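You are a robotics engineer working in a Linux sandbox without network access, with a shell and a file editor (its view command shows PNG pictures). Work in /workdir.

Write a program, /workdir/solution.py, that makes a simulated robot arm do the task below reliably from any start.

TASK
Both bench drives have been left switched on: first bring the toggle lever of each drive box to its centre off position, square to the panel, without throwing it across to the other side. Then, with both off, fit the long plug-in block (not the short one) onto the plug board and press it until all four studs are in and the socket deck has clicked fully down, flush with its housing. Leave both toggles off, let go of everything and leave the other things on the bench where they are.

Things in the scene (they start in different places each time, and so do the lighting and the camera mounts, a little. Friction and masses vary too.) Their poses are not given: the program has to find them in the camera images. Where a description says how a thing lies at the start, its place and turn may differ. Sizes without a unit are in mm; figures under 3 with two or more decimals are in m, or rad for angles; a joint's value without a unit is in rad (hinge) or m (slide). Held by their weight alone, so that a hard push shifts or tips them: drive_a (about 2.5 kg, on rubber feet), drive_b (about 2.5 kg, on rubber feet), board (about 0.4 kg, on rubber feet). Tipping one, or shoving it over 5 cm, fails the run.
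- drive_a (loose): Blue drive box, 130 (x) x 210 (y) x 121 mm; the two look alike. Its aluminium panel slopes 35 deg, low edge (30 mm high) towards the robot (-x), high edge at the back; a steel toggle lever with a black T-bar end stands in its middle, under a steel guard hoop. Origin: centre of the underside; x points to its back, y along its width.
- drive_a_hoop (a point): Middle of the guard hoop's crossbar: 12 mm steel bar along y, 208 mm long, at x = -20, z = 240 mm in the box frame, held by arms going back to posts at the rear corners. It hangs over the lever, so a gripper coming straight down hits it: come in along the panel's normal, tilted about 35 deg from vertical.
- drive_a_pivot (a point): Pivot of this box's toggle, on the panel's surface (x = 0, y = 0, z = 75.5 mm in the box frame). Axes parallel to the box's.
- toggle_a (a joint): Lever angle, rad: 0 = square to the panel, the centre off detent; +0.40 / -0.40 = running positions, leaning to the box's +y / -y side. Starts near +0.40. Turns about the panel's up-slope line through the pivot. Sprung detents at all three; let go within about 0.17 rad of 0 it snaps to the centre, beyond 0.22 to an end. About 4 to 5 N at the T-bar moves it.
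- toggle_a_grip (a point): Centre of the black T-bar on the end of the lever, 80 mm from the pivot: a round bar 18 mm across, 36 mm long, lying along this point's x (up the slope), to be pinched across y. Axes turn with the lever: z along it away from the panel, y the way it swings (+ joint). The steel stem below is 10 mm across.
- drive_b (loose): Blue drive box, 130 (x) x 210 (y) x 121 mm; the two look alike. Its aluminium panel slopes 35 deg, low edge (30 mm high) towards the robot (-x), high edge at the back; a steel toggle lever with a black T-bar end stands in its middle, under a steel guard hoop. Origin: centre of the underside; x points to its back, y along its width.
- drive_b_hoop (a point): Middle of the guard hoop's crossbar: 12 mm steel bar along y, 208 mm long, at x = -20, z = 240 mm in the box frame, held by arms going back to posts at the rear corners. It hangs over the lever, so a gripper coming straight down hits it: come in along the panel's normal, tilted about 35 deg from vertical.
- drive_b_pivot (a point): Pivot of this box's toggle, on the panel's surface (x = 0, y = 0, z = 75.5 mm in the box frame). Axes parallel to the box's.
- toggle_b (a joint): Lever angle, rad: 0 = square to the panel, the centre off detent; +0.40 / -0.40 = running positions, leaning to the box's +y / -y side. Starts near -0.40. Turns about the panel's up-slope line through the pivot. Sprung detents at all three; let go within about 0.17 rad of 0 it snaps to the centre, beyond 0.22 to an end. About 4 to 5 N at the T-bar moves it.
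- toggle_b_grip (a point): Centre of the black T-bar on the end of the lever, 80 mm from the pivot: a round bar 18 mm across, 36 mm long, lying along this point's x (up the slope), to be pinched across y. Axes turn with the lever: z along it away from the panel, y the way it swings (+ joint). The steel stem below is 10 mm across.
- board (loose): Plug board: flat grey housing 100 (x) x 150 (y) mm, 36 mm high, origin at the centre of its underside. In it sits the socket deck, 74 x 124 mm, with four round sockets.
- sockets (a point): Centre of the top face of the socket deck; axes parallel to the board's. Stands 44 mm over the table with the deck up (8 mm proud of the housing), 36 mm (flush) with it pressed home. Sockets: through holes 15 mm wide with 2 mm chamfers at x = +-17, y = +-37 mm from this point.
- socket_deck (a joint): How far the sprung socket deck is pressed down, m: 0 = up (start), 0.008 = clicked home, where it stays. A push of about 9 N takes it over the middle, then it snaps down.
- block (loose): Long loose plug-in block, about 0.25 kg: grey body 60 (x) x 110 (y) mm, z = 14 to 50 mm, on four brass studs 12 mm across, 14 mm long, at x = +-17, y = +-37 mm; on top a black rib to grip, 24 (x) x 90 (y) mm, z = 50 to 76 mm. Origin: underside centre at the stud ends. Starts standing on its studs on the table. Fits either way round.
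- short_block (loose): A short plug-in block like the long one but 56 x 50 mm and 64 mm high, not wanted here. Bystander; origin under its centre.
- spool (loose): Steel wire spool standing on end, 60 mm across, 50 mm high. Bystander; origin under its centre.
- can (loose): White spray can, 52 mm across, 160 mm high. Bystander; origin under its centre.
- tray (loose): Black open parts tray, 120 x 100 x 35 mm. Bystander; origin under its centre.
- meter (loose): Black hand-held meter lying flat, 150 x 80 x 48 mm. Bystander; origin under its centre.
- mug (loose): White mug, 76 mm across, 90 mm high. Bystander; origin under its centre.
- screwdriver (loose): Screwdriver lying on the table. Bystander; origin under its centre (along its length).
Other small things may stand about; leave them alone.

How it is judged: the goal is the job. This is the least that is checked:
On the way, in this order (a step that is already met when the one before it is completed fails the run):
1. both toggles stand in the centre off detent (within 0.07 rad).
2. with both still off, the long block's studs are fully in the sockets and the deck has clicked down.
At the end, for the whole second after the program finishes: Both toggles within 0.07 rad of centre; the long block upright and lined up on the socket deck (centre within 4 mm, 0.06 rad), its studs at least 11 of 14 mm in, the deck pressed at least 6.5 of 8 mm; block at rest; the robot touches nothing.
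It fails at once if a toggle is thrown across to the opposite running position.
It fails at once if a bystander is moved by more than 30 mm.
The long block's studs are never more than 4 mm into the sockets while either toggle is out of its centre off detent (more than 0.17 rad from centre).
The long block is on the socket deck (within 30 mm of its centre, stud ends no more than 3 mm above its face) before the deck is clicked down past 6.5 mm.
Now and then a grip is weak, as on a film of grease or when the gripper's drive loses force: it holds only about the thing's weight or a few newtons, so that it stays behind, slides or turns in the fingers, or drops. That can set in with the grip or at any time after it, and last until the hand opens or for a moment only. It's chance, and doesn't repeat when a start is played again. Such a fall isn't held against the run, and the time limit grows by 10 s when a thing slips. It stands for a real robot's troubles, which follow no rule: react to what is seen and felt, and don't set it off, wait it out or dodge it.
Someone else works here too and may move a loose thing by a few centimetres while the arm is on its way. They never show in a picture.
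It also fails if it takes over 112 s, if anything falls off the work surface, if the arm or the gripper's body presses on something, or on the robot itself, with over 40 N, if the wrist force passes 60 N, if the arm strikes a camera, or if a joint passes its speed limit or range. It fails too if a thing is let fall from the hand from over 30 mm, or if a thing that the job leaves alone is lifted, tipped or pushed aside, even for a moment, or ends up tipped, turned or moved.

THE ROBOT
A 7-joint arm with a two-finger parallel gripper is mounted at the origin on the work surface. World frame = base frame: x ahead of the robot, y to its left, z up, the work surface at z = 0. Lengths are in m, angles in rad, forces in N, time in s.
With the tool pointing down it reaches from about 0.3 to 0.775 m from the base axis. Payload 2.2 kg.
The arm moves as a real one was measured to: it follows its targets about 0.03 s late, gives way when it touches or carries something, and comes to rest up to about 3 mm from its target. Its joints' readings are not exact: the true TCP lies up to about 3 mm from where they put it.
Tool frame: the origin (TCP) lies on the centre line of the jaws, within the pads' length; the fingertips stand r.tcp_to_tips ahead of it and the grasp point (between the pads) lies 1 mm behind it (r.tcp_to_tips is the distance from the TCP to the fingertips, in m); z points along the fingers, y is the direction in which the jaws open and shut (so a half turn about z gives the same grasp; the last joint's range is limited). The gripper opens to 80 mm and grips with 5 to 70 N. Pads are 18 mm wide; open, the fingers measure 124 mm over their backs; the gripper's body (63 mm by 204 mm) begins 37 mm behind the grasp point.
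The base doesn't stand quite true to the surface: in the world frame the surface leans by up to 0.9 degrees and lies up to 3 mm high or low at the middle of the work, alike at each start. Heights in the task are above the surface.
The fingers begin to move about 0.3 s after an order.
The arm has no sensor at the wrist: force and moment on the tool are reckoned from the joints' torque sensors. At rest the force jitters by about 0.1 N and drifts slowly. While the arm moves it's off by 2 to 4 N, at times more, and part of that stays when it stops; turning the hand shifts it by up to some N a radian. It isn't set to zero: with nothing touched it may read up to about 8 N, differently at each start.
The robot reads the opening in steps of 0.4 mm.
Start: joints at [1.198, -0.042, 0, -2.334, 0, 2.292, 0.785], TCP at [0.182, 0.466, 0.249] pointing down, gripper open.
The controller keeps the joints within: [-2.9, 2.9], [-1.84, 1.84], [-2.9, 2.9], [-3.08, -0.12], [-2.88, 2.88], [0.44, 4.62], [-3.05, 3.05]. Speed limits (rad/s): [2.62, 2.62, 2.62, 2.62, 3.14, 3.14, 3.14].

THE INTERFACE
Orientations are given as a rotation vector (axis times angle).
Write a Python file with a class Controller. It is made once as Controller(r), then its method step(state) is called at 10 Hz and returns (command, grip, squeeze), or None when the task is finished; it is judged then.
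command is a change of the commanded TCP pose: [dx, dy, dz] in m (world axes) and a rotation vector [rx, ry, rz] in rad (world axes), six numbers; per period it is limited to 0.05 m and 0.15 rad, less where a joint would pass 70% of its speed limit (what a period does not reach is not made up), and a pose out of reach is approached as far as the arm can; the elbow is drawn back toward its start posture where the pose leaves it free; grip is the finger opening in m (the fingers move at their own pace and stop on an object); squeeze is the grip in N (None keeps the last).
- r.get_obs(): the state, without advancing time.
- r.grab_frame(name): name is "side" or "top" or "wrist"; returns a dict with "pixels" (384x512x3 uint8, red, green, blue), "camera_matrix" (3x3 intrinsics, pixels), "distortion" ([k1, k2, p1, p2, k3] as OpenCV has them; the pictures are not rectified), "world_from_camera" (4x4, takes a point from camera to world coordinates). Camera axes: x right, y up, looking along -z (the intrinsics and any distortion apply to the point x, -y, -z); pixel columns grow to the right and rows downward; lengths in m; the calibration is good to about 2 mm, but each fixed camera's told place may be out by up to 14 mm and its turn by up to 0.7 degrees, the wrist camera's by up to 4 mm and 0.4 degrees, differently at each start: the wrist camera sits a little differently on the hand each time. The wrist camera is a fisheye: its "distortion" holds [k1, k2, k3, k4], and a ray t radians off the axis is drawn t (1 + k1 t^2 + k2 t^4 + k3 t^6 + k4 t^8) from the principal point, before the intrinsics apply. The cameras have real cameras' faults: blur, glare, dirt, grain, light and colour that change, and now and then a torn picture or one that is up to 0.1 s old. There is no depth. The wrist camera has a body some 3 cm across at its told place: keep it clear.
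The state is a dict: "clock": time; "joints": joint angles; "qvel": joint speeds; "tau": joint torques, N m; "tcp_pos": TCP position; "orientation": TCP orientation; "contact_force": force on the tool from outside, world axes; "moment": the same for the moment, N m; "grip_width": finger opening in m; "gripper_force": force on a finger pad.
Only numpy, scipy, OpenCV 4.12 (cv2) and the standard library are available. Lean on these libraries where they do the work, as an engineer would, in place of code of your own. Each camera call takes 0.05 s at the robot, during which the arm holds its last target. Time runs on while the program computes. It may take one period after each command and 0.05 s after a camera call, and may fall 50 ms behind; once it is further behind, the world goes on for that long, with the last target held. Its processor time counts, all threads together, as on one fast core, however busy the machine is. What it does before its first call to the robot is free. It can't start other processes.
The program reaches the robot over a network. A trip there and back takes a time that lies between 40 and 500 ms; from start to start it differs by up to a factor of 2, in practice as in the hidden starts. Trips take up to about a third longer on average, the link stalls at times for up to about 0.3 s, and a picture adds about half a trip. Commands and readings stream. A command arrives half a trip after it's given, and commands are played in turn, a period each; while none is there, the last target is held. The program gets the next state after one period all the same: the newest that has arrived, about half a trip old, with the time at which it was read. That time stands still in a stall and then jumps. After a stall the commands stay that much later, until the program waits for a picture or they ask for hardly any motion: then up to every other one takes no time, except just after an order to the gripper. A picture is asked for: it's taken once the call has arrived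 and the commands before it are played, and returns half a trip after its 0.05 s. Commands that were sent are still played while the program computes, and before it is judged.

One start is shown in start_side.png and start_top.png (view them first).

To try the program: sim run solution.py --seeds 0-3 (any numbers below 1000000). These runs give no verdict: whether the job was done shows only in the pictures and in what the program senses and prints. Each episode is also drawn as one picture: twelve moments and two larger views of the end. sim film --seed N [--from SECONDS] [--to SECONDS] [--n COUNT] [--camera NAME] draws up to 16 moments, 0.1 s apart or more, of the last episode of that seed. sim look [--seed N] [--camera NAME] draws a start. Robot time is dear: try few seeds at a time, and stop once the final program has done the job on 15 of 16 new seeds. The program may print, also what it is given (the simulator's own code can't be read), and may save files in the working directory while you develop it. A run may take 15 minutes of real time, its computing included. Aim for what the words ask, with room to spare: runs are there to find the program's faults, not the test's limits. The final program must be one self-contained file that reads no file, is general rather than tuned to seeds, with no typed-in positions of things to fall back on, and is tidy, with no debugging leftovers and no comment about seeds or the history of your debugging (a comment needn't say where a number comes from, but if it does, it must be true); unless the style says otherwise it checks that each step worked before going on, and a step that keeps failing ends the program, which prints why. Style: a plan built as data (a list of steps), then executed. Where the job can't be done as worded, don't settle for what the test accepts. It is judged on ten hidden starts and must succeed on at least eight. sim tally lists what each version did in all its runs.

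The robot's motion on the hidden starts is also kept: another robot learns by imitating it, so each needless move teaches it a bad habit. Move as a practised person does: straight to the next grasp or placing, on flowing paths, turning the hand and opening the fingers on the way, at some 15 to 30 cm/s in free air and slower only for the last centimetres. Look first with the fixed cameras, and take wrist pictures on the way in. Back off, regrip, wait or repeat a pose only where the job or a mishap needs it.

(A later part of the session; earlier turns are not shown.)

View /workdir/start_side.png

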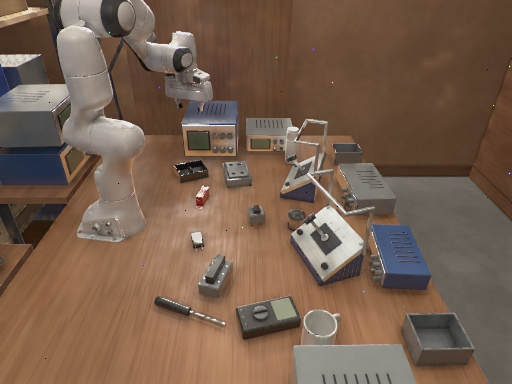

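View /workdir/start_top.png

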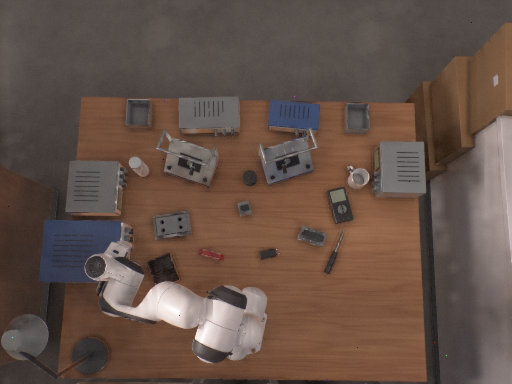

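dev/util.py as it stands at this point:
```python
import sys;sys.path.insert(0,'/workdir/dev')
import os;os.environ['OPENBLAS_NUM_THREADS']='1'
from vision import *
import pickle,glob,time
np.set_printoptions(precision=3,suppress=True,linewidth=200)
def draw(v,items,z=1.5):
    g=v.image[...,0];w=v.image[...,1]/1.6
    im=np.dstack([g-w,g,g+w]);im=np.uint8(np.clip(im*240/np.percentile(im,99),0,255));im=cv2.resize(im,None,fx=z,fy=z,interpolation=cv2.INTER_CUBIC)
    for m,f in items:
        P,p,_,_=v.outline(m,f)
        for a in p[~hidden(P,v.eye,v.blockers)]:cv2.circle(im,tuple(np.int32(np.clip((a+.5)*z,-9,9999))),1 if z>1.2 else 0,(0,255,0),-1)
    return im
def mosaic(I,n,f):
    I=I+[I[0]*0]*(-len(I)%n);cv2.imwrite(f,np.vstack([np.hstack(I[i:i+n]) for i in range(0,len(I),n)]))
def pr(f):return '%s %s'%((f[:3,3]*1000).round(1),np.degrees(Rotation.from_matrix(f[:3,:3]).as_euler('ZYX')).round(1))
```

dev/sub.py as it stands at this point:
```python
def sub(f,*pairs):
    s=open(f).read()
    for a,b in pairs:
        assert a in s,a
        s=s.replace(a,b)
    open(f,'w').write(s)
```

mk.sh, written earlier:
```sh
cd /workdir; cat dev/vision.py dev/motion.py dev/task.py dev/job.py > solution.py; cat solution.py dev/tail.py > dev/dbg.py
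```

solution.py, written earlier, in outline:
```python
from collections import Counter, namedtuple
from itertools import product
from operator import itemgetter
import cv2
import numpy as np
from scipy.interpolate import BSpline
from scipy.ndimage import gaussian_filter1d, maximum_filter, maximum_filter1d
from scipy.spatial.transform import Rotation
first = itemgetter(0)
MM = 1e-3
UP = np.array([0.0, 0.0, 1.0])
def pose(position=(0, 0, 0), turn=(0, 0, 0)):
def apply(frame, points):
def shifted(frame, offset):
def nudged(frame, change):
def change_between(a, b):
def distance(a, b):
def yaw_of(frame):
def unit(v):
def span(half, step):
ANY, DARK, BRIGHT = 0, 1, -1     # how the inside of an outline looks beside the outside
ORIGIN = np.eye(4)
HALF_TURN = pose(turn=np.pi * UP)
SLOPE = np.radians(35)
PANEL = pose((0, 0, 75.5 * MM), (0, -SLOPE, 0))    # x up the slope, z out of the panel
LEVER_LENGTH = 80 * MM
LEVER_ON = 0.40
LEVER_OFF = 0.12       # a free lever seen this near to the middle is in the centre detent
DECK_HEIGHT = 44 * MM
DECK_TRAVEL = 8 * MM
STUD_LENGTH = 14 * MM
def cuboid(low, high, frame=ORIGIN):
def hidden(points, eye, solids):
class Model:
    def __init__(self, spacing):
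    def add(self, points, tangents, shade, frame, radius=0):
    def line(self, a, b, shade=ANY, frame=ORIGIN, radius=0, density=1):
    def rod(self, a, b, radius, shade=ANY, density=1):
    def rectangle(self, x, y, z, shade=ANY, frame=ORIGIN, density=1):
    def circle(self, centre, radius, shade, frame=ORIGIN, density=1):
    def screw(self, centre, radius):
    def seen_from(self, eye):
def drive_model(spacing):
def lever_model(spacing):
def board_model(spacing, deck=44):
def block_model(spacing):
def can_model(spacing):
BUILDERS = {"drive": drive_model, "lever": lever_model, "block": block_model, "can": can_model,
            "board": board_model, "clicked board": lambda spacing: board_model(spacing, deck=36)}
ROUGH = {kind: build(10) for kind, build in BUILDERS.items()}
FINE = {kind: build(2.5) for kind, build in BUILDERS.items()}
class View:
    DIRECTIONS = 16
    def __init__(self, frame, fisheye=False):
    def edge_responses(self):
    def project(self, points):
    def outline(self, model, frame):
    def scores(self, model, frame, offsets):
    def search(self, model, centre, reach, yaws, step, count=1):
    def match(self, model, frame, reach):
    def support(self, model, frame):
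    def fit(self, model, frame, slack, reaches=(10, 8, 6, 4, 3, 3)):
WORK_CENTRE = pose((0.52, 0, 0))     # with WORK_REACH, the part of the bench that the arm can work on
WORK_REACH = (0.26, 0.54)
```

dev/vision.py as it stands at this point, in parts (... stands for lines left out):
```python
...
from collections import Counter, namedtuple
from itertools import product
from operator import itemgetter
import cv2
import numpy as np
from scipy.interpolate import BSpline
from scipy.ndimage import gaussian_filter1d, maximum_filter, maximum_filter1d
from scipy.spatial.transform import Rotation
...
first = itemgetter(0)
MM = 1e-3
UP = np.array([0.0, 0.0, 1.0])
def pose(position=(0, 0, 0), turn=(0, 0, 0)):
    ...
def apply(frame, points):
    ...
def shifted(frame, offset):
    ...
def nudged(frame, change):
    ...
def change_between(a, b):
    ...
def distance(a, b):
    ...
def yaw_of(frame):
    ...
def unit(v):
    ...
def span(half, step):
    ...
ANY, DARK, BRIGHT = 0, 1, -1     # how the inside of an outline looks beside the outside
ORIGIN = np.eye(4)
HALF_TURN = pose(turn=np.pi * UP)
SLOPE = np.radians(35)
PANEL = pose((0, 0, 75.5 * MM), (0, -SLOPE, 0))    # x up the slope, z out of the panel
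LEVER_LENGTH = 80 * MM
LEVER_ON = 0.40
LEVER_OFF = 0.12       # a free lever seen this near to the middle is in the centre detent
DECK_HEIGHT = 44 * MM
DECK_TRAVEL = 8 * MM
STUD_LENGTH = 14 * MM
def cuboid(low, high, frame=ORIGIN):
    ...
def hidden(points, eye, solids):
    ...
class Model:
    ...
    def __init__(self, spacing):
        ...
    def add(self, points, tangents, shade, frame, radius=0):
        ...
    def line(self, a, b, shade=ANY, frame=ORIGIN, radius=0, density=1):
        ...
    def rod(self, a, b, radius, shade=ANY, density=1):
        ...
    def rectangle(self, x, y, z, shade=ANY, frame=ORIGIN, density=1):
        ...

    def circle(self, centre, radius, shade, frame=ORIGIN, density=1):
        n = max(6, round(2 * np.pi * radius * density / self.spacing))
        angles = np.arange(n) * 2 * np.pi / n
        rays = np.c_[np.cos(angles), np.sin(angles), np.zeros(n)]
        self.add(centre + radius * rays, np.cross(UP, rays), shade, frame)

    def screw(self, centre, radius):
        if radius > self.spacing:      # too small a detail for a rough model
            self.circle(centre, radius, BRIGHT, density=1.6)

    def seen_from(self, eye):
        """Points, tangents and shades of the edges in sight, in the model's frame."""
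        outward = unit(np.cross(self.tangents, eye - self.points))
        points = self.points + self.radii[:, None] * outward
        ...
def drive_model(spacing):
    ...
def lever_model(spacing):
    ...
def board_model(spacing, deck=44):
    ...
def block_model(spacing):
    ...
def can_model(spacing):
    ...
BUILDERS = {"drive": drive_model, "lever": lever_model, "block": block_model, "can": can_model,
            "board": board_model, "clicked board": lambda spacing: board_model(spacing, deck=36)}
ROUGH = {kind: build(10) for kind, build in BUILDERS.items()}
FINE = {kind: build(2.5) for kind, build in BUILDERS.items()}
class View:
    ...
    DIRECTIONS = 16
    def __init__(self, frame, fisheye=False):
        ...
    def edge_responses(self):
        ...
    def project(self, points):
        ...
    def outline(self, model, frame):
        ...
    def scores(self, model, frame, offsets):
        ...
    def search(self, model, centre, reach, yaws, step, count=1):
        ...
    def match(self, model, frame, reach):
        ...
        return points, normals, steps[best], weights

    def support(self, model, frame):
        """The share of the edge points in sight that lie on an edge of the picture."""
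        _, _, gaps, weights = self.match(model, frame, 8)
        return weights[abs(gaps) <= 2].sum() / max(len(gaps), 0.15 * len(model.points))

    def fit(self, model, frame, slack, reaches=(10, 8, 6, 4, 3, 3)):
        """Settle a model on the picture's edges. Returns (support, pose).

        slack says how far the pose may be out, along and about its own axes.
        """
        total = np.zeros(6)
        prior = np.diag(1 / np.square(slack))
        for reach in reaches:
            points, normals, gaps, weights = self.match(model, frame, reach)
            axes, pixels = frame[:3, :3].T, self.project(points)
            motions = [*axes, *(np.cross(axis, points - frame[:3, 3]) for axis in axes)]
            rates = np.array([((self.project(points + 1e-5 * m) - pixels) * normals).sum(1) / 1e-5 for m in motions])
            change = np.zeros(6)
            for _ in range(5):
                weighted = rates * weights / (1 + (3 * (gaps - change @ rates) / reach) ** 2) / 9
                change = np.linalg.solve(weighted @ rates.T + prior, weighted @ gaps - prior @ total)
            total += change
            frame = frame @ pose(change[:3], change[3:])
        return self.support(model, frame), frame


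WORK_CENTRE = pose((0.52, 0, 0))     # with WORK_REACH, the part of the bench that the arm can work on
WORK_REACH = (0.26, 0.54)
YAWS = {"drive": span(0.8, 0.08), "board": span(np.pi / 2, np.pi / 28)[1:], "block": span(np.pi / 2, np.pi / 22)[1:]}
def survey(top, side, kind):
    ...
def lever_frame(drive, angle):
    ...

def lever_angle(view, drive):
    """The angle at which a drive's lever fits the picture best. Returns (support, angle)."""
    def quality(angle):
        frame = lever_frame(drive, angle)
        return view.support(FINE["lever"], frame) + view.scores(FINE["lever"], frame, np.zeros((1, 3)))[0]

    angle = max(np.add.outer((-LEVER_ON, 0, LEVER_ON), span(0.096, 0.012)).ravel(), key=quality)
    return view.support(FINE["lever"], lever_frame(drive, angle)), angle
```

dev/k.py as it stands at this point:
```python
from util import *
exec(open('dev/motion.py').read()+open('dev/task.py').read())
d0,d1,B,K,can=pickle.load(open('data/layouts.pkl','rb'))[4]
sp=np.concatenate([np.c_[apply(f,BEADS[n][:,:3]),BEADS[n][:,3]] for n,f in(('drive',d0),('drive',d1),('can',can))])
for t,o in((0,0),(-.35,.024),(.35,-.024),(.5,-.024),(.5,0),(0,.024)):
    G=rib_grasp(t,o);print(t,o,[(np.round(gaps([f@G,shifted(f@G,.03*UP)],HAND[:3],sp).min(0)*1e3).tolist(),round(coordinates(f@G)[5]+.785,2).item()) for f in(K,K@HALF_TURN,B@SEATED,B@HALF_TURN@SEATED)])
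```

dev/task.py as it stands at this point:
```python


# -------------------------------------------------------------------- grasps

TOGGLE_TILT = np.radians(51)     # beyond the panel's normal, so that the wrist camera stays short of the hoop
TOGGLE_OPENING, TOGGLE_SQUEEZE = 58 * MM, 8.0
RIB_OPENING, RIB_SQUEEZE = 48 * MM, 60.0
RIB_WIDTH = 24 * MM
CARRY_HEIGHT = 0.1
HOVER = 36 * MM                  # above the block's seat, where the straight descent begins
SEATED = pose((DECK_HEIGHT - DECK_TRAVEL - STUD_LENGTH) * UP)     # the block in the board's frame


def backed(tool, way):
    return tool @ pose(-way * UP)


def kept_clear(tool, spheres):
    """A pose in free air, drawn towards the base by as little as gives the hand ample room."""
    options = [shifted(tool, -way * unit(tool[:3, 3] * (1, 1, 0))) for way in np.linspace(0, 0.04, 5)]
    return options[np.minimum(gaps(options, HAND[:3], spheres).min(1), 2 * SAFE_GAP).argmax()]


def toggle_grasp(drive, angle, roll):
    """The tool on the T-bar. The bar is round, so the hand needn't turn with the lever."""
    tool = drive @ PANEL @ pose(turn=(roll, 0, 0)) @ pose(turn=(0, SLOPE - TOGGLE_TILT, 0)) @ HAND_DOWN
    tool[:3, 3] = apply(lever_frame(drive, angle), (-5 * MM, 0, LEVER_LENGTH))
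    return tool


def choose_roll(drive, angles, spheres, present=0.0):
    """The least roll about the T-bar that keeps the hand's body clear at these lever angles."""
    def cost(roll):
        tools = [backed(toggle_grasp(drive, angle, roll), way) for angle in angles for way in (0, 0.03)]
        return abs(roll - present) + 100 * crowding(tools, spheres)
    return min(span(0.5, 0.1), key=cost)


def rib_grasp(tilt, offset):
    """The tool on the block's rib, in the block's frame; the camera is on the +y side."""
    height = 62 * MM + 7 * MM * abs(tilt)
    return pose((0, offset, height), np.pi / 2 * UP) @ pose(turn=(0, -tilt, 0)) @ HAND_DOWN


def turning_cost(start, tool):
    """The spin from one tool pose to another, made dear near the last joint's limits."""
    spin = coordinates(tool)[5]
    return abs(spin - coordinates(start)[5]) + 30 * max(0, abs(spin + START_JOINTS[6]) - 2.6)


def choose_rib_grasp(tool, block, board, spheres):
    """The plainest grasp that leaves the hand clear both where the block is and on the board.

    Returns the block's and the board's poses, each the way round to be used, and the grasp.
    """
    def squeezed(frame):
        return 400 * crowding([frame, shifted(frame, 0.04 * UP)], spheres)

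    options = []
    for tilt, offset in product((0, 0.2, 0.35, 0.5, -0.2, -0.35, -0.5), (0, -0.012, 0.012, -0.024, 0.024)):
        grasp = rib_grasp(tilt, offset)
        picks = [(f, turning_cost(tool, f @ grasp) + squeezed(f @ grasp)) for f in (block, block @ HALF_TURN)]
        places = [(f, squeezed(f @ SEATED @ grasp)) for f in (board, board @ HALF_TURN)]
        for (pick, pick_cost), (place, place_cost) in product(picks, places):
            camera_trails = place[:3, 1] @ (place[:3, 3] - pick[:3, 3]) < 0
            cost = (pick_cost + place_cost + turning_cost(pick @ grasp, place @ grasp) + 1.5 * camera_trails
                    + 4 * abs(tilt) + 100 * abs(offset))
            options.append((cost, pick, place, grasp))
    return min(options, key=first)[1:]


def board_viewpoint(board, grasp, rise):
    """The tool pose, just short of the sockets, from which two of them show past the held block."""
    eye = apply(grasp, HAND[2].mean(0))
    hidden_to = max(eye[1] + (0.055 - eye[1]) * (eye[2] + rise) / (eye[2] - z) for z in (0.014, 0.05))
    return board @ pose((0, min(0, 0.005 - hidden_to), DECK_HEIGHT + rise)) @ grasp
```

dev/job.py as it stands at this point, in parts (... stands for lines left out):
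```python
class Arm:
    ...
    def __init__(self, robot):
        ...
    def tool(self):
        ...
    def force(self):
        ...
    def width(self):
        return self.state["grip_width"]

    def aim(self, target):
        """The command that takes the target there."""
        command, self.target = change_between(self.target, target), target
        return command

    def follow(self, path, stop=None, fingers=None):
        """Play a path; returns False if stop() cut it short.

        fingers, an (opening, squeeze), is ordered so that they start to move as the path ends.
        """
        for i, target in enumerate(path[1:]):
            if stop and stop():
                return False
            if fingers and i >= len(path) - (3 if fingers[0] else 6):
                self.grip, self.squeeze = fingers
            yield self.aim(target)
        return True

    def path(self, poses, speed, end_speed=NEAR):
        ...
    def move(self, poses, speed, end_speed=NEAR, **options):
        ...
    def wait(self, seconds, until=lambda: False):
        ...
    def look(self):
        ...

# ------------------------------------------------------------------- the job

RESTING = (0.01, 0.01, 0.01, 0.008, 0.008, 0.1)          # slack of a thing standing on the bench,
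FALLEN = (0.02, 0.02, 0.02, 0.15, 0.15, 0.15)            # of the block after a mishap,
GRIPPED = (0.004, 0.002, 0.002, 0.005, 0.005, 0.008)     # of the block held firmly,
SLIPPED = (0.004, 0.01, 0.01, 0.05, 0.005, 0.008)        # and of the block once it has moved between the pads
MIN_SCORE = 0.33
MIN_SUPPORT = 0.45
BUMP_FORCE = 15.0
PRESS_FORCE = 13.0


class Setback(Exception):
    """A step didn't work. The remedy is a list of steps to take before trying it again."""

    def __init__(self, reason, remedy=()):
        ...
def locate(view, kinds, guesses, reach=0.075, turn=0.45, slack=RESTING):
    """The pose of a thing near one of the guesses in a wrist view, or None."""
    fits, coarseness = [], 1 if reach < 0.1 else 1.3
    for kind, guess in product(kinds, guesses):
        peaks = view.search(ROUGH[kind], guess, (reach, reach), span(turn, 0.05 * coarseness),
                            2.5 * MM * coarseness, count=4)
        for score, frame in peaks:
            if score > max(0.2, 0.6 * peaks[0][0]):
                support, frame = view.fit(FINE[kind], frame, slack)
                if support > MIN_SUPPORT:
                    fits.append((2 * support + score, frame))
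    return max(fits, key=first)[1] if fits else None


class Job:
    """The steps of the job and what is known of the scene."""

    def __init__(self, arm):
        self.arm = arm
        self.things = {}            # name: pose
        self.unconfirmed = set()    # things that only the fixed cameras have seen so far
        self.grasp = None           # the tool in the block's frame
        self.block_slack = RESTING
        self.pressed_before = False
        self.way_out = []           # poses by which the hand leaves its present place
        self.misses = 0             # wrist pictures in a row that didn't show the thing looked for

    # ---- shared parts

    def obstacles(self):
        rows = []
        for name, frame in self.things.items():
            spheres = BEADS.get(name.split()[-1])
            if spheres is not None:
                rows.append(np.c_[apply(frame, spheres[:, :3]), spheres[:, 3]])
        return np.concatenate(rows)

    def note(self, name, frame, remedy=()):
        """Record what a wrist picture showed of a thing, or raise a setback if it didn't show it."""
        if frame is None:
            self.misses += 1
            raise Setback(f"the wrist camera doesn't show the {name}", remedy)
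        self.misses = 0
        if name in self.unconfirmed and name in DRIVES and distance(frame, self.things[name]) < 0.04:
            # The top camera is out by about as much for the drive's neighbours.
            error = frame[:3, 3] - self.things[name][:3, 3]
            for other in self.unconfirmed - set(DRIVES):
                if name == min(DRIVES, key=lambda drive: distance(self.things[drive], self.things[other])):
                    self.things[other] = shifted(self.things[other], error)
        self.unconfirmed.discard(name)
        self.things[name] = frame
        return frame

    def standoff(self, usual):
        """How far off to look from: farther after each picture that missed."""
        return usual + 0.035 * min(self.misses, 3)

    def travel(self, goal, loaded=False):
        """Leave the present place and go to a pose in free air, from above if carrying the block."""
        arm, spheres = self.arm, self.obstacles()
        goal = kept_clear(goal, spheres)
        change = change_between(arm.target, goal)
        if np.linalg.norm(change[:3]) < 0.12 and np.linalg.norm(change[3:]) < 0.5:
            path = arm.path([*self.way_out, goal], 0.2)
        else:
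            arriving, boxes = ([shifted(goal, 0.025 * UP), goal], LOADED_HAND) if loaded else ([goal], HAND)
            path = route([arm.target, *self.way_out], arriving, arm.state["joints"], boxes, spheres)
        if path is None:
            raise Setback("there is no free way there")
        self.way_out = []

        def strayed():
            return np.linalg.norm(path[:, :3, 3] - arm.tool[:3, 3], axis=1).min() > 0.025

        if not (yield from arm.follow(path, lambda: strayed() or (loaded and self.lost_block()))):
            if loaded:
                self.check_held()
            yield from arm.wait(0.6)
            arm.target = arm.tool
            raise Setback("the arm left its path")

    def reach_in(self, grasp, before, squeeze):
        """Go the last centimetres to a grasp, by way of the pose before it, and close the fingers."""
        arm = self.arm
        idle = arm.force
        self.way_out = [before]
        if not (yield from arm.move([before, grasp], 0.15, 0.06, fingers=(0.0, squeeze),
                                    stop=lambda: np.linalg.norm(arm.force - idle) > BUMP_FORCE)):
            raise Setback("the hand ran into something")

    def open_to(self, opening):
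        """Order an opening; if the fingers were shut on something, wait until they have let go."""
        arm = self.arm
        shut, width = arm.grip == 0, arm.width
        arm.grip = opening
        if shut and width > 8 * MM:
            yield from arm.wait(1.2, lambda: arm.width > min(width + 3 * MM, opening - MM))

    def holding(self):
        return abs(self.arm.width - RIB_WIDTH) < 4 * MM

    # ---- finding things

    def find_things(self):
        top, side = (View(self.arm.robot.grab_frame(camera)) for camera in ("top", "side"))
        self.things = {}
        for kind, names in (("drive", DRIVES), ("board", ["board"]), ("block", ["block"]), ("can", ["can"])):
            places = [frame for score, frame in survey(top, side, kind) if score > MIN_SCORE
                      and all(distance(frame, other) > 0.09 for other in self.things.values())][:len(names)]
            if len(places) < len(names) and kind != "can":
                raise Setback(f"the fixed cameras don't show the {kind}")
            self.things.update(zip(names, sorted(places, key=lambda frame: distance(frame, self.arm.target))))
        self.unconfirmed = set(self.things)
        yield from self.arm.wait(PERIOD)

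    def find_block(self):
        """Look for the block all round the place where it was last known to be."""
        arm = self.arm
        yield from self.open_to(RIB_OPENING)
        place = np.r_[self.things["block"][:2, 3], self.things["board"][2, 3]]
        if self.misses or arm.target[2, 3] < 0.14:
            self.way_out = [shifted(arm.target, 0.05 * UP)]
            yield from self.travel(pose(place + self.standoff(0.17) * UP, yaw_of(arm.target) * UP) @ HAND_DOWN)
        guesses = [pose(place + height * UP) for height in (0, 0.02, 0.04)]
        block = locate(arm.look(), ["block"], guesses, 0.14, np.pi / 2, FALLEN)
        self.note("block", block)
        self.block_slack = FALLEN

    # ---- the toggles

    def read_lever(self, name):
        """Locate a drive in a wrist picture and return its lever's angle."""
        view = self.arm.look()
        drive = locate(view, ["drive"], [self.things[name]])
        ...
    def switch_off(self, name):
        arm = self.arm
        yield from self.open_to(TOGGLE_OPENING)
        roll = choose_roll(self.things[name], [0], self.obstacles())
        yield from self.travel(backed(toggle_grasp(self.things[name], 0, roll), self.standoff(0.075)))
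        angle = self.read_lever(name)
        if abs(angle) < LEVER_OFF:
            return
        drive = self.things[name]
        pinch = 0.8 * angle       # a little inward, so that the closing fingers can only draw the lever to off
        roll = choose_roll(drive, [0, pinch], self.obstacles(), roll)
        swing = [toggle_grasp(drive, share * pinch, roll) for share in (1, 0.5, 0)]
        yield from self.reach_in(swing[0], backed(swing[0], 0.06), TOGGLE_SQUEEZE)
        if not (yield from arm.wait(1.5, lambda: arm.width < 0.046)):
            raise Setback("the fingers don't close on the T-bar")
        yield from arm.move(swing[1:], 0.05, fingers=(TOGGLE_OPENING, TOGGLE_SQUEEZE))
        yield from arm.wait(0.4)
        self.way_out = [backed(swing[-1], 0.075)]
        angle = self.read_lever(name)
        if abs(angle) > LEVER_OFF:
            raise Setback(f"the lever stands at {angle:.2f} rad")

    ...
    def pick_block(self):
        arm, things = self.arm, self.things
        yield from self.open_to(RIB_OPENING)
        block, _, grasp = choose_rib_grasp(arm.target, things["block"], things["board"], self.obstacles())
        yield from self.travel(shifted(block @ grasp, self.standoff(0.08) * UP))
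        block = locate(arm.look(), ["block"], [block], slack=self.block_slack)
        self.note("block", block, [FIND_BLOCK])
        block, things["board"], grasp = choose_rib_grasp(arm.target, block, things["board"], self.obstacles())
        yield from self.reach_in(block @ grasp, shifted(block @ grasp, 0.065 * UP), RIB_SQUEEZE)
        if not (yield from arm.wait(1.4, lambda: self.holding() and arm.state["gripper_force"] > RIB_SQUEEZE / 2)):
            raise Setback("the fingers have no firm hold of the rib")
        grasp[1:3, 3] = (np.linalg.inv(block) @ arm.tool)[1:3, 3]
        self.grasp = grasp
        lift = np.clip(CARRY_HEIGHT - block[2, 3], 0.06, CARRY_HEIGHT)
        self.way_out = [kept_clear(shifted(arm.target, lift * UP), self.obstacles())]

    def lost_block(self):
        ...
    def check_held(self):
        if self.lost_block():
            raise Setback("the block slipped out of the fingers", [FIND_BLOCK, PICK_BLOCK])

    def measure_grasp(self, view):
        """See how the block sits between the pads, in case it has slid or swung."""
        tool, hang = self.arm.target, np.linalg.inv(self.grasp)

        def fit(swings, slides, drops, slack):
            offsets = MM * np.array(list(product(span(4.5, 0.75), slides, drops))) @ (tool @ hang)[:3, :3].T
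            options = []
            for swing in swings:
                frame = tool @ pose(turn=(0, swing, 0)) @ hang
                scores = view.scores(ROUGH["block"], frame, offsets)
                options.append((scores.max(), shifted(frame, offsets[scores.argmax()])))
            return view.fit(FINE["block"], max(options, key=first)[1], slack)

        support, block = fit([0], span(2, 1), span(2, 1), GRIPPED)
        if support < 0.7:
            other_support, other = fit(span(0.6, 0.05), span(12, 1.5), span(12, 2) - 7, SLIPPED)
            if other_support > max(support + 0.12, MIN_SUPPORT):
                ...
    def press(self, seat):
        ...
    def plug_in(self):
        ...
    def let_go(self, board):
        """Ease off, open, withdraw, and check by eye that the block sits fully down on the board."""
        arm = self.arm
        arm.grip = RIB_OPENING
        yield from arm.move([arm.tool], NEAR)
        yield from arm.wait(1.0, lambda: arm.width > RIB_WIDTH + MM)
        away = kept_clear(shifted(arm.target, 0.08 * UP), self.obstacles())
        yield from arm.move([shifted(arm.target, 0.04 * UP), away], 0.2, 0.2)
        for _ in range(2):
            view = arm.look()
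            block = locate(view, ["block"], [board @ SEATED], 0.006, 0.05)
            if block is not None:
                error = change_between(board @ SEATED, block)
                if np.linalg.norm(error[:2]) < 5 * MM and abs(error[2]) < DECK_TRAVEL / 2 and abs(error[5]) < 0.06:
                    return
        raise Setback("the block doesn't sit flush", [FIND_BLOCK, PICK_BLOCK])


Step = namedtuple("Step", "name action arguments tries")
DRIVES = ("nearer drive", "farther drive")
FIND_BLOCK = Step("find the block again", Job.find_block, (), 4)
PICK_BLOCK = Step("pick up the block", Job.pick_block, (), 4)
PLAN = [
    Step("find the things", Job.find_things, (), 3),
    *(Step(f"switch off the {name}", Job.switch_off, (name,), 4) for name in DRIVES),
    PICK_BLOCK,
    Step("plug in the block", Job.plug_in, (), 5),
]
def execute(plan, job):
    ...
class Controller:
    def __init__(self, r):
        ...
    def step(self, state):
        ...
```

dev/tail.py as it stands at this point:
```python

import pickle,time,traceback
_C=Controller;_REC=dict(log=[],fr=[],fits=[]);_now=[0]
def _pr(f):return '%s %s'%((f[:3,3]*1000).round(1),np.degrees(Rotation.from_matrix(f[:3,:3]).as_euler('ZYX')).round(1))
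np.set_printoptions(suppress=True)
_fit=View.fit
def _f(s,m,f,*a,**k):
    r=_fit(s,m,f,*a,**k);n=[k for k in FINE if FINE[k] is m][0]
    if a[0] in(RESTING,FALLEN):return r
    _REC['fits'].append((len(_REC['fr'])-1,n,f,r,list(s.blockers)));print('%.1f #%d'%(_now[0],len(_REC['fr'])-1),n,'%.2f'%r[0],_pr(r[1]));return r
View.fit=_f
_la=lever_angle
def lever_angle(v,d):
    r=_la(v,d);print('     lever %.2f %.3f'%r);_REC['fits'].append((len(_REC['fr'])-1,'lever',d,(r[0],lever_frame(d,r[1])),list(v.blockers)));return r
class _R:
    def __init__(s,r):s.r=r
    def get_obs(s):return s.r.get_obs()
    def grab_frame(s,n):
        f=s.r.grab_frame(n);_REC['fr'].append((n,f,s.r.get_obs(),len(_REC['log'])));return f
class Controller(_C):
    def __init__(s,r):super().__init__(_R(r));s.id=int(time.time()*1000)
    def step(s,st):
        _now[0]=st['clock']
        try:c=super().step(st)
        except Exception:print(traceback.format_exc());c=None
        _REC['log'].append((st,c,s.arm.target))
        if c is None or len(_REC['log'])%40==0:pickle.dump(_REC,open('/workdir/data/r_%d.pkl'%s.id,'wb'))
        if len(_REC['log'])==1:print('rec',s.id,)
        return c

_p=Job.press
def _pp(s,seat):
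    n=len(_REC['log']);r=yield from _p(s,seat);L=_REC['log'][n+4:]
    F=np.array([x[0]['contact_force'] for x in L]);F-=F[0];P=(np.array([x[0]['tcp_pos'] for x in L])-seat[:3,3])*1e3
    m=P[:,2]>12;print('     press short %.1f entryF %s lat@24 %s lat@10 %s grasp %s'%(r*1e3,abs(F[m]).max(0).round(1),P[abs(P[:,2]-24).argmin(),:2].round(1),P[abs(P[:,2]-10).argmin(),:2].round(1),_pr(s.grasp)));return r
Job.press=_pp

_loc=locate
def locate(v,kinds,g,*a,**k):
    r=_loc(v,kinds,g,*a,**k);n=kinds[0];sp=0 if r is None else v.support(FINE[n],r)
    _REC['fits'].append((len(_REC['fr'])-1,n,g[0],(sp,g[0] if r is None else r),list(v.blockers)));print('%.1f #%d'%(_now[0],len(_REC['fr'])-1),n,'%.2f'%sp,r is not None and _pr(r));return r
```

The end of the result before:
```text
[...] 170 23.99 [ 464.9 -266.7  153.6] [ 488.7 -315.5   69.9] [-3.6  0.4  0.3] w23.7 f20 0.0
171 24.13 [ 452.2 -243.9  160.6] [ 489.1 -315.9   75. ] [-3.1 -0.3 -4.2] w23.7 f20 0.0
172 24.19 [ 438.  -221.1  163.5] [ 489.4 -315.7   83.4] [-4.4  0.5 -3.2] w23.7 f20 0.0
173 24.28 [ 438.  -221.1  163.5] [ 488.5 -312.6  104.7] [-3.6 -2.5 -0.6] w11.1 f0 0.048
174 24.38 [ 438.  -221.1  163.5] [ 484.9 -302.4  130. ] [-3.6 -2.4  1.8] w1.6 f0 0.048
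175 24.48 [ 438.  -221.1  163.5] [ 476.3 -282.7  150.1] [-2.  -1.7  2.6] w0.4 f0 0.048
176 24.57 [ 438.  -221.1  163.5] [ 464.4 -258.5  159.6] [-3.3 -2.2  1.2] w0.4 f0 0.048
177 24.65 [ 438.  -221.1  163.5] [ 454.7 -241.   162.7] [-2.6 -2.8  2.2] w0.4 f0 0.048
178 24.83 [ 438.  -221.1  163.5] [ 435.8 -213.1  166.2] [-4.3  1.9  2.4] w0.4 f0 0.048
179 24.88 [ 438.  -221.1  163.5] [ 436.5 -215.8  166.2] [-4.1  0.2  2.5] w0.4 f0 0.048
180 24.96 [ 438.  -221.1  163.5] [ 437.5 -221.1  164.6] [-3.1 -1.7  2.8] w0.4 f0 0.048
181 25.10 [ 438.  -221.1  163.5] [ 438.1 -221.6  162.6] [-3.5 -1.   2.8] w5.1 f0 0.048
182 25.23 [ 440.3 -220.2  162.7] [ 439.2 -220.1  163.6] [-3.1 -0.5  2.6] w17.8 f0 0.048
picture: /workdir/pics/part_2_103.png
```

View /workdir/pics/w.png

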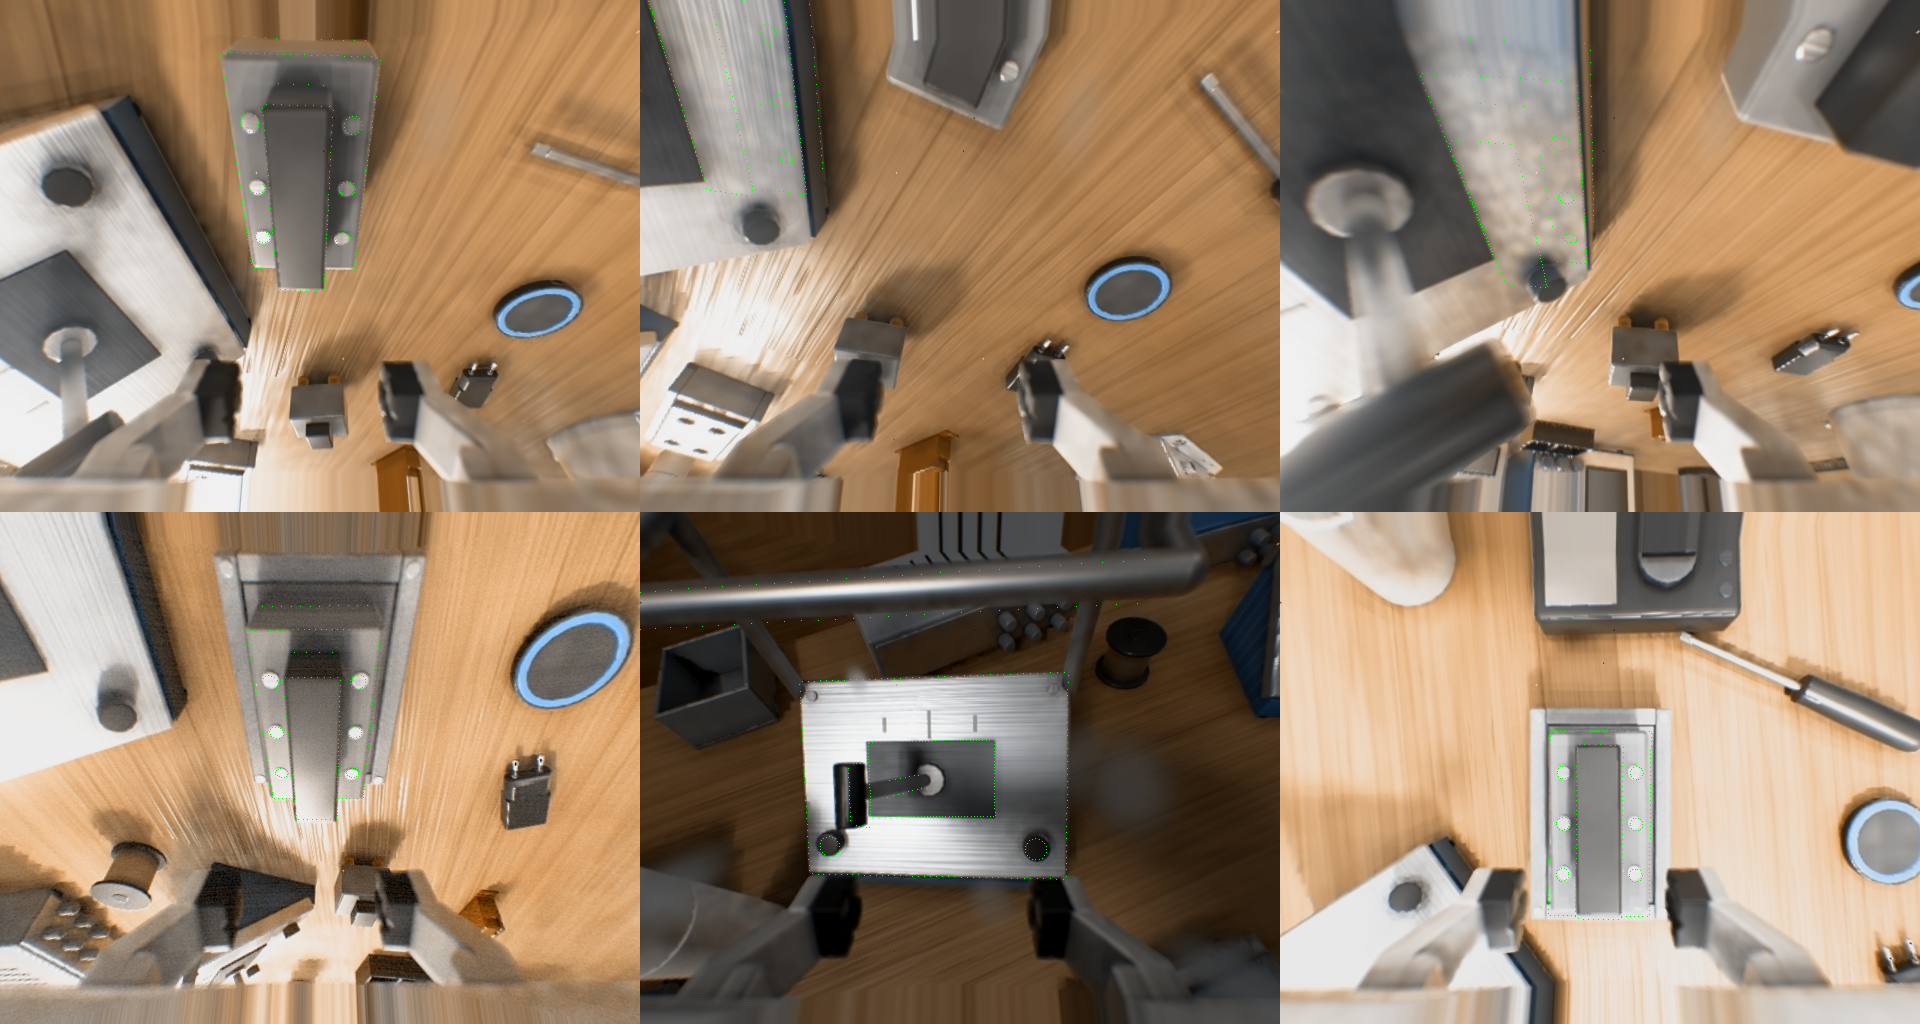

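```bash
cd /workdir; cat > dev/o.py <<'E'
from util import *
sys.path.insert(0,'.');import solution as S
D=[];TR=[];FA=[];OT={'drive':[],'board':[]}
def stats(v,n,f):
    P,p,_,_=v.outline(S.FINE[n],f);return [v.support(S.FINE[n],f),v.search(S.ROUGH[n],f,(.001,.001),[0],.001)[0][0],len(v.match(S.FINE[n],f,3)[0])/len(P)]
for f in sorted(glob.glob('data/r_*'))[1:]:
    if '631476' in f:continue
    R=pickle.load(open(f,'rb'));F=R['fits']
    if '729591' in f:F=[x for x in F if x[0]<8]
    bi=[x[0] for x in F if x[1]=='board'];K=None
    for i,n,g,r,b in F:
        v=S.View(R['fr'][i][1],True);v.blockers=b
        if n in OT:OT[n].append(stats(v,n,r[1]))
        if n=='board':B=r[1]
        if n=='block' and i not in bi:
            TR.append(stats(v,n,r[1])+[i-1 in bi])
            if i-1 in bi:D.append((v,B@S.SEATED))
            for sc,fr in v.search(S.ROUGH[n],pose(r[1][:3,3]*[1,1,0]),(.14,.14),span(1.57,.1),.004,6):
                s,fr=v.fit(S.FINE[n],fr,S.FALLEN)
                if distance(fr,r[1])>.04:FA.append(stats(v,n,fr))
TR=np.array(TR);FA=np.array(FA);print(TR[TR[:,1].argsort()][:14]);print(TR[TR[:,3]==0].min(0));m=FA[FA[:,2]>.7];print(m[np.argsort(-m[:,0]-m[:,1])][:8])
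for n in OT:print(n,np.min(OT[n],0),np.median(OT[n],0))
def bm(e=29.8,z=49.3,r=11.8,rz=75.3,sd=1.6,sr=3.8,d=1,sx=21.5,sz=51):
    m=S.Model(2.5);m.rectangle(e,e+25,z,density=d);m.rectangle(29.8,54.8,14.7,density=.5);m.rectangle(r,r+33,rz,density=d);m.rectangle(11.8,44.8,50,DARK,density=.4)
    for x in(-sx,sx):
        for y in(-30,0,30):m.circle((x,y,sz),sr,BRIGHT,density=sd)
    m.solids=[cuboid((-30,-55,14.5),(30,55,z+.2)),cuboid((-12,-45,40),(12,45,rz+.2))];return m
for kw in({},dict(sd=4),dict(sd=4,d=.5),dict(e=29.3,r=11.3),dict(e=29.3,r=11.3,sd=4),dict(e=29.3,r=11.5,sd=4,sr=4.1),dict(e=29,r=11.3,sd=4,sr=4,z=49,rz=75),dict(e=29.3,r=11.5,sd=4,sr=4,sx=21,sz=51.5)):
    m=bm(**kw);o=[v.fit(m,v.search(S.ROUGH['block'],g,(.005,.005),[0],.001)[0][1],S.RESTING) for v,g in D];E=np.array([(x[1]-g)[2,3]*1e3 for x,(v,g) in zip(o,D)]);print(kw,'%.2f %.2f sup %.2f'%(E.mean(),E.std(),np.mean([x[0] for x in o])),E.round(0))
E
python3 dev/o.py
```

```text
[[0.804 0.32  0.524 0.   ]
 [0.613 0.357 1.    1.   ]
 [0.644 0.414 1.    1.   ]
 [0.593 0.421 1.    1.   ]
 [0.703 0.425 1.    1.   ]
 [0.738 0.427 1.    1.   ]
 [0.708 0.436 1.    0.   ]
 [0.708 0.437 1.    1.   ]
 [0.723 0.441 1.    0.   ]
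 [0.719 0.445 1.    1.   ]
 [0.68  0.449 1.    1.   ]
 [0.729 0.456 1.    0.   ]
 [0.617 0.458 1.    1.   ]
 [0.72  0.463 1.    1.   ]]
[0.524 0.32  0.524 0.   ]
[[0.522 0.428 1.   ]
 [0.554 0.387 1.   ]
 [0.476 0.446 1.   ]
 [0.522 0.395 0.983]
 [0.57  0.343 1.   ]
 [0.51  0.4   0.939]
 [0.51  0.377 1.   ]
 [0.542 0.343 0.878]]
drive [0.558 0.364 0.532] [0.691 0.528 0.718]
board [0.694 0.202 0.19 ] [0.769 0.407 0.43 ]
{} 0.39 3.68 sup 0.67 [-4. -3.  2.  0. -1.  1.  1.  2. -3.  2.  0. -3. -5. -1.  1.  0.  1.  2. 13.  2.]
{'sd': 4} -0.24 1.60 sup 0.70 [-1. -3.  1. -0. -1.  0.  1.  1. -3.  1.  0. -3. -2. -2.  0.  0.  1.  2.  1.  2.]
{'sd': 4, 'd': 0.5} -0.63 1.43 sup 0.74 [-2. -2.  1. -0. -1. -0.  0.  1. -3.  1.  0. -3. -2. -2. -0. -0.  1.  1. -3.  1.]
{'e': 29.3, 'r': 11.3} 1.89 3.66 sup 0.65 [-3. -2.  6.  3. -1.  1.  7.  3. -0.  6.  2. -1. -4. -3.  2.  1.  2.  5. 10.  5.]
{'e': 29.3, 'r': 11.3, 'sd': 4} 0.14 2.01 sup 0.71 [-2. -2.  1.  2. -1.  0.  2.  2. -2.  2.  2. -2. -3. -3.  2.  0.  1.  4. -2.  2.]
{'e': 29.3, 'r': 11.5, 'sd': 4, 'sr': 4.1} 0.22 2.22 sup 0.70 [-3. -2.  1.  2. -2.  0.  2.  2. -2.  3.  2. -2. -3. -3.  2.  0.  2.  4. -2.  2.]
{'e': 29, 'r': 11.3, 'sd': 4, 'sr': 4, 'z': 49, 'rz': 75} 0.52 2.30 sup 0.69 [-2. -2.  2.  3. -1.  0.  2.  3. -2.  3.  2. -2. -2. -2.  3.  0.  1.  5. -2.  2.]
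{'e': 29.3, 'r': 11.5, 'sd': 4, 'sr': 4, 'sx': 21, 'sz': 51.5} 1.15 1.83 sup 0.72 [ 0. -1.  3.  2. -1.  2.  2.  3. -1.  3.  2. -2. -1. -2.  2.  1.  3.  4. -1.  4.]
```

```bash
cd /workdir; python3 - <<'E'
import sys;sys.path.insert(0,'dev')
from sub import sub
sub('dev/vision.py',("""    def screw(self, centre, radius):
        if radius > self.spacing:      # too small a detail for a rough model
            self.circle(centre, radius, BRIGHT, density=1.6)""","""    def screw(self, centre, radius, density):
        if radius > self.spacing:      # too small a detail for a rough model
            self.circle(centre, radius, BRIGHT, density=density)"""),("37), 3.4)","37), 3.4, density=2)"),("51), 3.8)","51), 3.8, density=4.5)      # surer than the bevelled edges, so weighted more"),
("span(0.096, 0.012)","span(0.072, 0.012)"),
("    def fit(self",'''    def share_in_view(self, model, frame):
        return len(self.match(model, frame, 1)[0]) / len(self.outline(model, frame)[0])

    def fit(self'''))
sub('dev/task.py',("-0.35, -0.5)","-0.35)"),("[frame, shifted(frame, 0.04 * UP)]","[frame, shifted(frame, 0.02 * UP), shifted(frame, 0.04 * UP), backed(frame, 0.04)]"),
("        return 400 * crowding([frame, shifted(frame, 0.02 * UP), shifted(frame, 0.04 * UP), backed(frame, 0.04)], spheres)","        nearby = [backed(frame, 0.04), *(shifted(frame, rise * UP) for rise in (0, 0.02, 0.04))]\n        return 400 * crowding(nearby, spheres)"))
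s=open('dev/job.py').read();a=s.index("    def find_block");b=s.index("    # ---- the toggles")
s=s[:a]+'''    def find_block(self):
        """Look for the block from higher up, all round the place where it was last known to be."""
        arm, things = self.arm, self.things
        yield from self.open_to(RIB_OPENING)
        place = np.r_[things["block"][:2, 3], things["board"][2, 3]]
        yield from self.travel(pose(place + self.standoff(0.18) * UP, yaw_of(arm.target) * UP) @ HAND_DOWN)
        heights = (0, 0.02, 0.04) if distance(pose(place), things["board"]) < 0.2 else (0,)
        guesses = [pose(place + height * UP) for height in heights]
        self.note("block", self.locate(arm.look(), ["block"], guesses, 0.16, np.pi / 2, FALLEN))
        self.block_slack = FALLEN

'''+s[b:]
a=s.index("def locate");b=s.index("class Job");s=s[:a]+s[b:]
s=s.replace("    def note(",'''    def locate(self, view, kinds, guesses, reach=0.075, turn=0.45, slack=RESTING):
        """The pose of a thing near one of the guesses in a wrist view, or None."""
        fits, coarseness = [], 1 if reach < 0.1 else 1.4
        for kind, guess in product(kinds, guesses):
            least_score, least_support, least_share = CONVINCING[kind]
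            peaks = view.search(ROUGH[kind], guess, (reach, reach), span(turn, 0.05 * coarseness),
                                2.5 * MM * coarseness, count=4)
            for score, frame in peaks:
                on_a_drive = kind != "drive" and any(distance(frame, self.things[name]) < 0.085 for name in DRIVES)
                if score > max(least_score, 0.6 * peaks[0][0]) and not on_a_drive:
                    support, frame = view.fit(FINE[kind], frame, slack)
                    if support > least_support and view.share_in_view(FINE[kind], frame) > least_share:
                        fits.append((2 * support + score, frame))
        return max(fits, key=first)[1] if fits else None

    def note(''')
s=s.replace("= locate(","= self.locate(").replace(", locate(",", self.locate(")
open('dev/job.py','w').write(s)
sub('dev/job.py',("MIN_SUPPORT = 0.45\n","""# What a thing must reach in a wrist picture: search score, support, and the share of it in view.
CONVINCING = {"drive": (0.2, 0.45, 0.35), "block": (0.25, 0.53, 0.7),
              "board": (0.15, 0.55, 0.15), "clicked board": (0.15, 0.55, 0.15)}
"""),("max(support + 0.12, MIN_SUPPORT)","max(support + 0.12, 0.45)"),
("pinch = 0.8 * angle       # a little inward, so that the closing fingers can only draw the lever to off","pinch = 0.8 * LEVER_ON * np.sign(angle)      # a little inward, so that closing can only draw the lever to off"),
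("""        yield from self.travel(shifted(block @ grasp, self.standoff(0.08) * UP))
""","""        yield from self.travel(backed(block @ grasp, 0.085))
"""),("shifted(block @ grasp, 0.065 * UP), RIB","backed(block @ grasp, 0.06), RIB"),
("        yield from self.reach_in(block @ grasp,","""        if crowding([block @ grasp], self.obstacles()) > 2.5 * SAFE_GAP:
            raise Setback("there is no room for the hand", [FIND_BLOCK])
        yield from self.reach_in(block @ grasp,"""),
('''        if self.lost_block():
            raise Setback("the block slipped out of the fingers", [FIND_BLOCK, PICK_BLOCK])
''','''        if self.lost_block():
            # Lost while it was hardly off its feet, it is still where it stood; otherwise it must be looked for.
            stayed = distance(self.things["block"], self.picked_from) < 0.035
            if stayed:
                self.things["block"] = self.picked_from
            raise Setback("the block slipped out of the fingers", [PICK_BLOCK] if stayed else [FIND_BLOCK, PICK_BLOCK])
'''),("        self.grasp = grasp\n","        self.grasp, self.picked_from = grasp, block\n"),("        self.block_slack = RESTING\n","        self.picked_from = None\n        self.block_slack = RESTING\n"),
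("""        away = kept_clear(shifted(arm.target, 0.08 * UP), self.obstacles())
        yield from arm.move([shifted(arm.target, 0.04 * UP), away], 0.2, 0.2)
""","""        yield from arm.move([backed(arm.target, 0.04), kept_clear(backed(arm.target, 0.08), self.obstacles())], 0.2, 0.2)
"""),("for _ in range(2):\n            view = arm.look()\n            block = self.locate(view,","for _ in range(3):\n            block = self.locate(arm.look(),"),
("< 5 * MM and abs(error[2]) < DECK_TRAVEL / 2 and","< 7 * MM and error[2] < 0.7 * DECK_TRAVEL and"),
("""            if stop and stop():
                return False
""","""            if stop and stop():
                if brake:
                    stride = change_between(self.target, target)
                    for share in (0.6, 0.25):
                        yield self.aim(nudged(self.target, share * stride))
                return False
"""),("stop=None, fingers=None):","stop=None, brake=False, fingers=None):"),("cut it short.","cut it short, at once or by braking smoothly."),("self.lost_block()))):","self.lost_block()), brake=True)):"),("MIN_SCORE = 0.33","MIN_SCORE = 0.33      # in the fixed cameras"))
sub('dev/tail.py',("_loc=locate\ndef locate(v,","_loc=Job.locate\ndef _l(s,v,"),("r=_loc(v,","r=_loc(s,v,"));open('dev/tail.py','a').write("Job.locate=_l\n")
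s=open('dev/o.py').read().split('def bm')[0]+'''
print(np.sort(TR[:,0])[:10])
class A:pass
for f in sorted(glob.glob('data/r_*'))[1:]:
    if '631476' in f:continue
    R=pickle.load(open(f,'rb'));F=[x for x in R['fits'] if x[0]==8]
    if len(F)<2 or F[-1][1]!='board':continue
    a=A();a.target=R['fr'][8][1]['world_from_camera']@np.linalg.inv(R['fr'][0][1]['world_from_camera'])@pose(R['fr'][0][2]['tcp_pos'],R['fr'][0][2]['orientation'])
    J=S.Job(a);J.grasp=np.linalg.inv(F[0][2])@a.target;J.grasp[0,3]=0;v=S.View(R['fr'][8][1],True);v.blockers=F[0][4];J.measure_grasp(v)
    print(f[-10:-4],pr(np.linalg.inv(F[0][3][1])@a.target),pr(J.grasp),'%.2f'%v.support(S.FINE['block'],a.target@np.linalg.inv(J.grasp)))
'''
open('dev/o2.py','w').write(s)
E
sh mk.sh; python3 dev/o2.py
```

```text
[[0.833 0.32  0.517 0.   ]
 [0.687 0.357 1.    1.   ]
 [0.701 0.414 1.    1.   ]
 [0.625 0.421 1.    1.   ]
 [0.723 0.425 1.    1.   ]
 [0.711 0.427 1.    1.   ]
 [0.709 0.436 1.    0.   ]
 [0.768 0.437 1.    1.   ]
 [0.696 0.441 1.    0.   ]
 [0.773 0.445 1.    1.   ]
 [0.723 0.449 1.    1.   ]
 [0.767 0.456 1.    0.   ]
 [0.718 0.458 1.    1.   ]
 [0.755 0.463 1.    1.   ]]
[0.6   0.32  0.517 0.   ]
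[[0.573 0.331 1.   ]
 [0.454 0.439 1.   ]
 [0.558 0.326 0.892]
 [0.475 0.384 1.   ]
 [0.463 0.392 0.953]
 [0.464 0.391 0.989]
 [0.498 0.355 1.   ]
 [0.454 0.386 1.   ]]
drive [0.558 0.364 0.532] [0.691 0.528 0.718]
board [0.687 0.202 0.185] [0.768 0.407 0.43 ]
[0.6   0.601 0.625 0.628 0.647 0.653 0.659 0.687 0.696 0.701]
411737 [-1.5 25.2 63.9] [  90.    14.5 -180. ] [-1.5 25.6 64.1] [  90.1   14.5 -180. ] 0.49
411916 [-2.3  0.3 61.5] [  90.1    0.  -179.9] [-2.3  0.3 61.6] [  90.1    0.1 -179.9] 0.64
412233 [-2.3  0.3 62.2] [  90.    0. -180.] [-2.4  0.4 62.4] [ 89.9   0.  180. ] 0.68
412283 [-1.3  0.7 62.3] [ 90.  -0. 180.] [-1.2  0.9 63.2] [  90.   -0. -180.] 0.68
634459 [-0.6  0.6 60.8] [ 89.7   0.1 180. ] [-1.5 -1.2 56.6] [  90.     0.1 -180. ] 0.65
635151 [-3.   0.1 61.1] [  90.1    0.  -179.9] [-3.1  0.2 61.2] [  90.    -0.  -179.9] 0.65
635422 [-1.1  0.4 62.1] [  90.    -0.  -179.9] [-1.1  0.5 62.4] [  90.    -0.  -179.9] 0.64
700993 [ -1.8 -11.5  66.1] [  90.   -20.  -179.9] [ -1.9 -11.4  66.4] [  89.9  -20.  -179.9] 0.78
704231 [-1.   1.4 62. ] [  90.    0. -180.] [-0.8  1.5 62.4] [  90.     0.1 -180. ] 0.65
488118 [-1.1  0.6 61.8] [  90.1   -0.1 -179.9] [-1.1  0.6 62. ] [  90.    -0.  -179.9] 0.65
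492576 [-2.7 -1.2 61.3] [  90.1   -0.1 -180. ] [-2.7 -1.1 61.7] [  90.    -0.1 -180. ] 0.74
492925 [-0.1  0.8 61.2] [  90.1    0.1 -179.9] [-0.1  0.9 61.3] [  90.1    0.1 -179.9] 0.57
661127 [-2.   1.  63.9] [ 90.   20.1 180. ] [-2.   0.9 63.9] [ 89.9  20.  179.9] 0.70
665906 [-0.4 -2.5 65.6] [  89.9   28.7 -180. ] [-0.4 -2.6 65.6] [  89.9   28.7 -180. ] 0.54
666167 [ 0.2  1.7 63.8] [  90.    0. -180.] [ 0.1  1.7 63.3] [  90.2   -0.  -180. ] 0.69
666181 [-1.4  0.3 61.8] [ 90.   -0.1 180. ] [-1.3  0.5 62.1] [ 90.   -0.1 180. ] 0.71
742133 [ -4.5 -11.4  64.2] [ 89.7 -20.1 180. ] [ -4.5 -11.3  64.5] [ 89.7 -20.1 180. ] 0.79
759482 [-1.7  1.9 62.9] [  90.   -11.5 -179.9] [-1.7  2.  63.6] [  90.   -11.5 -180. ] 0.78
```

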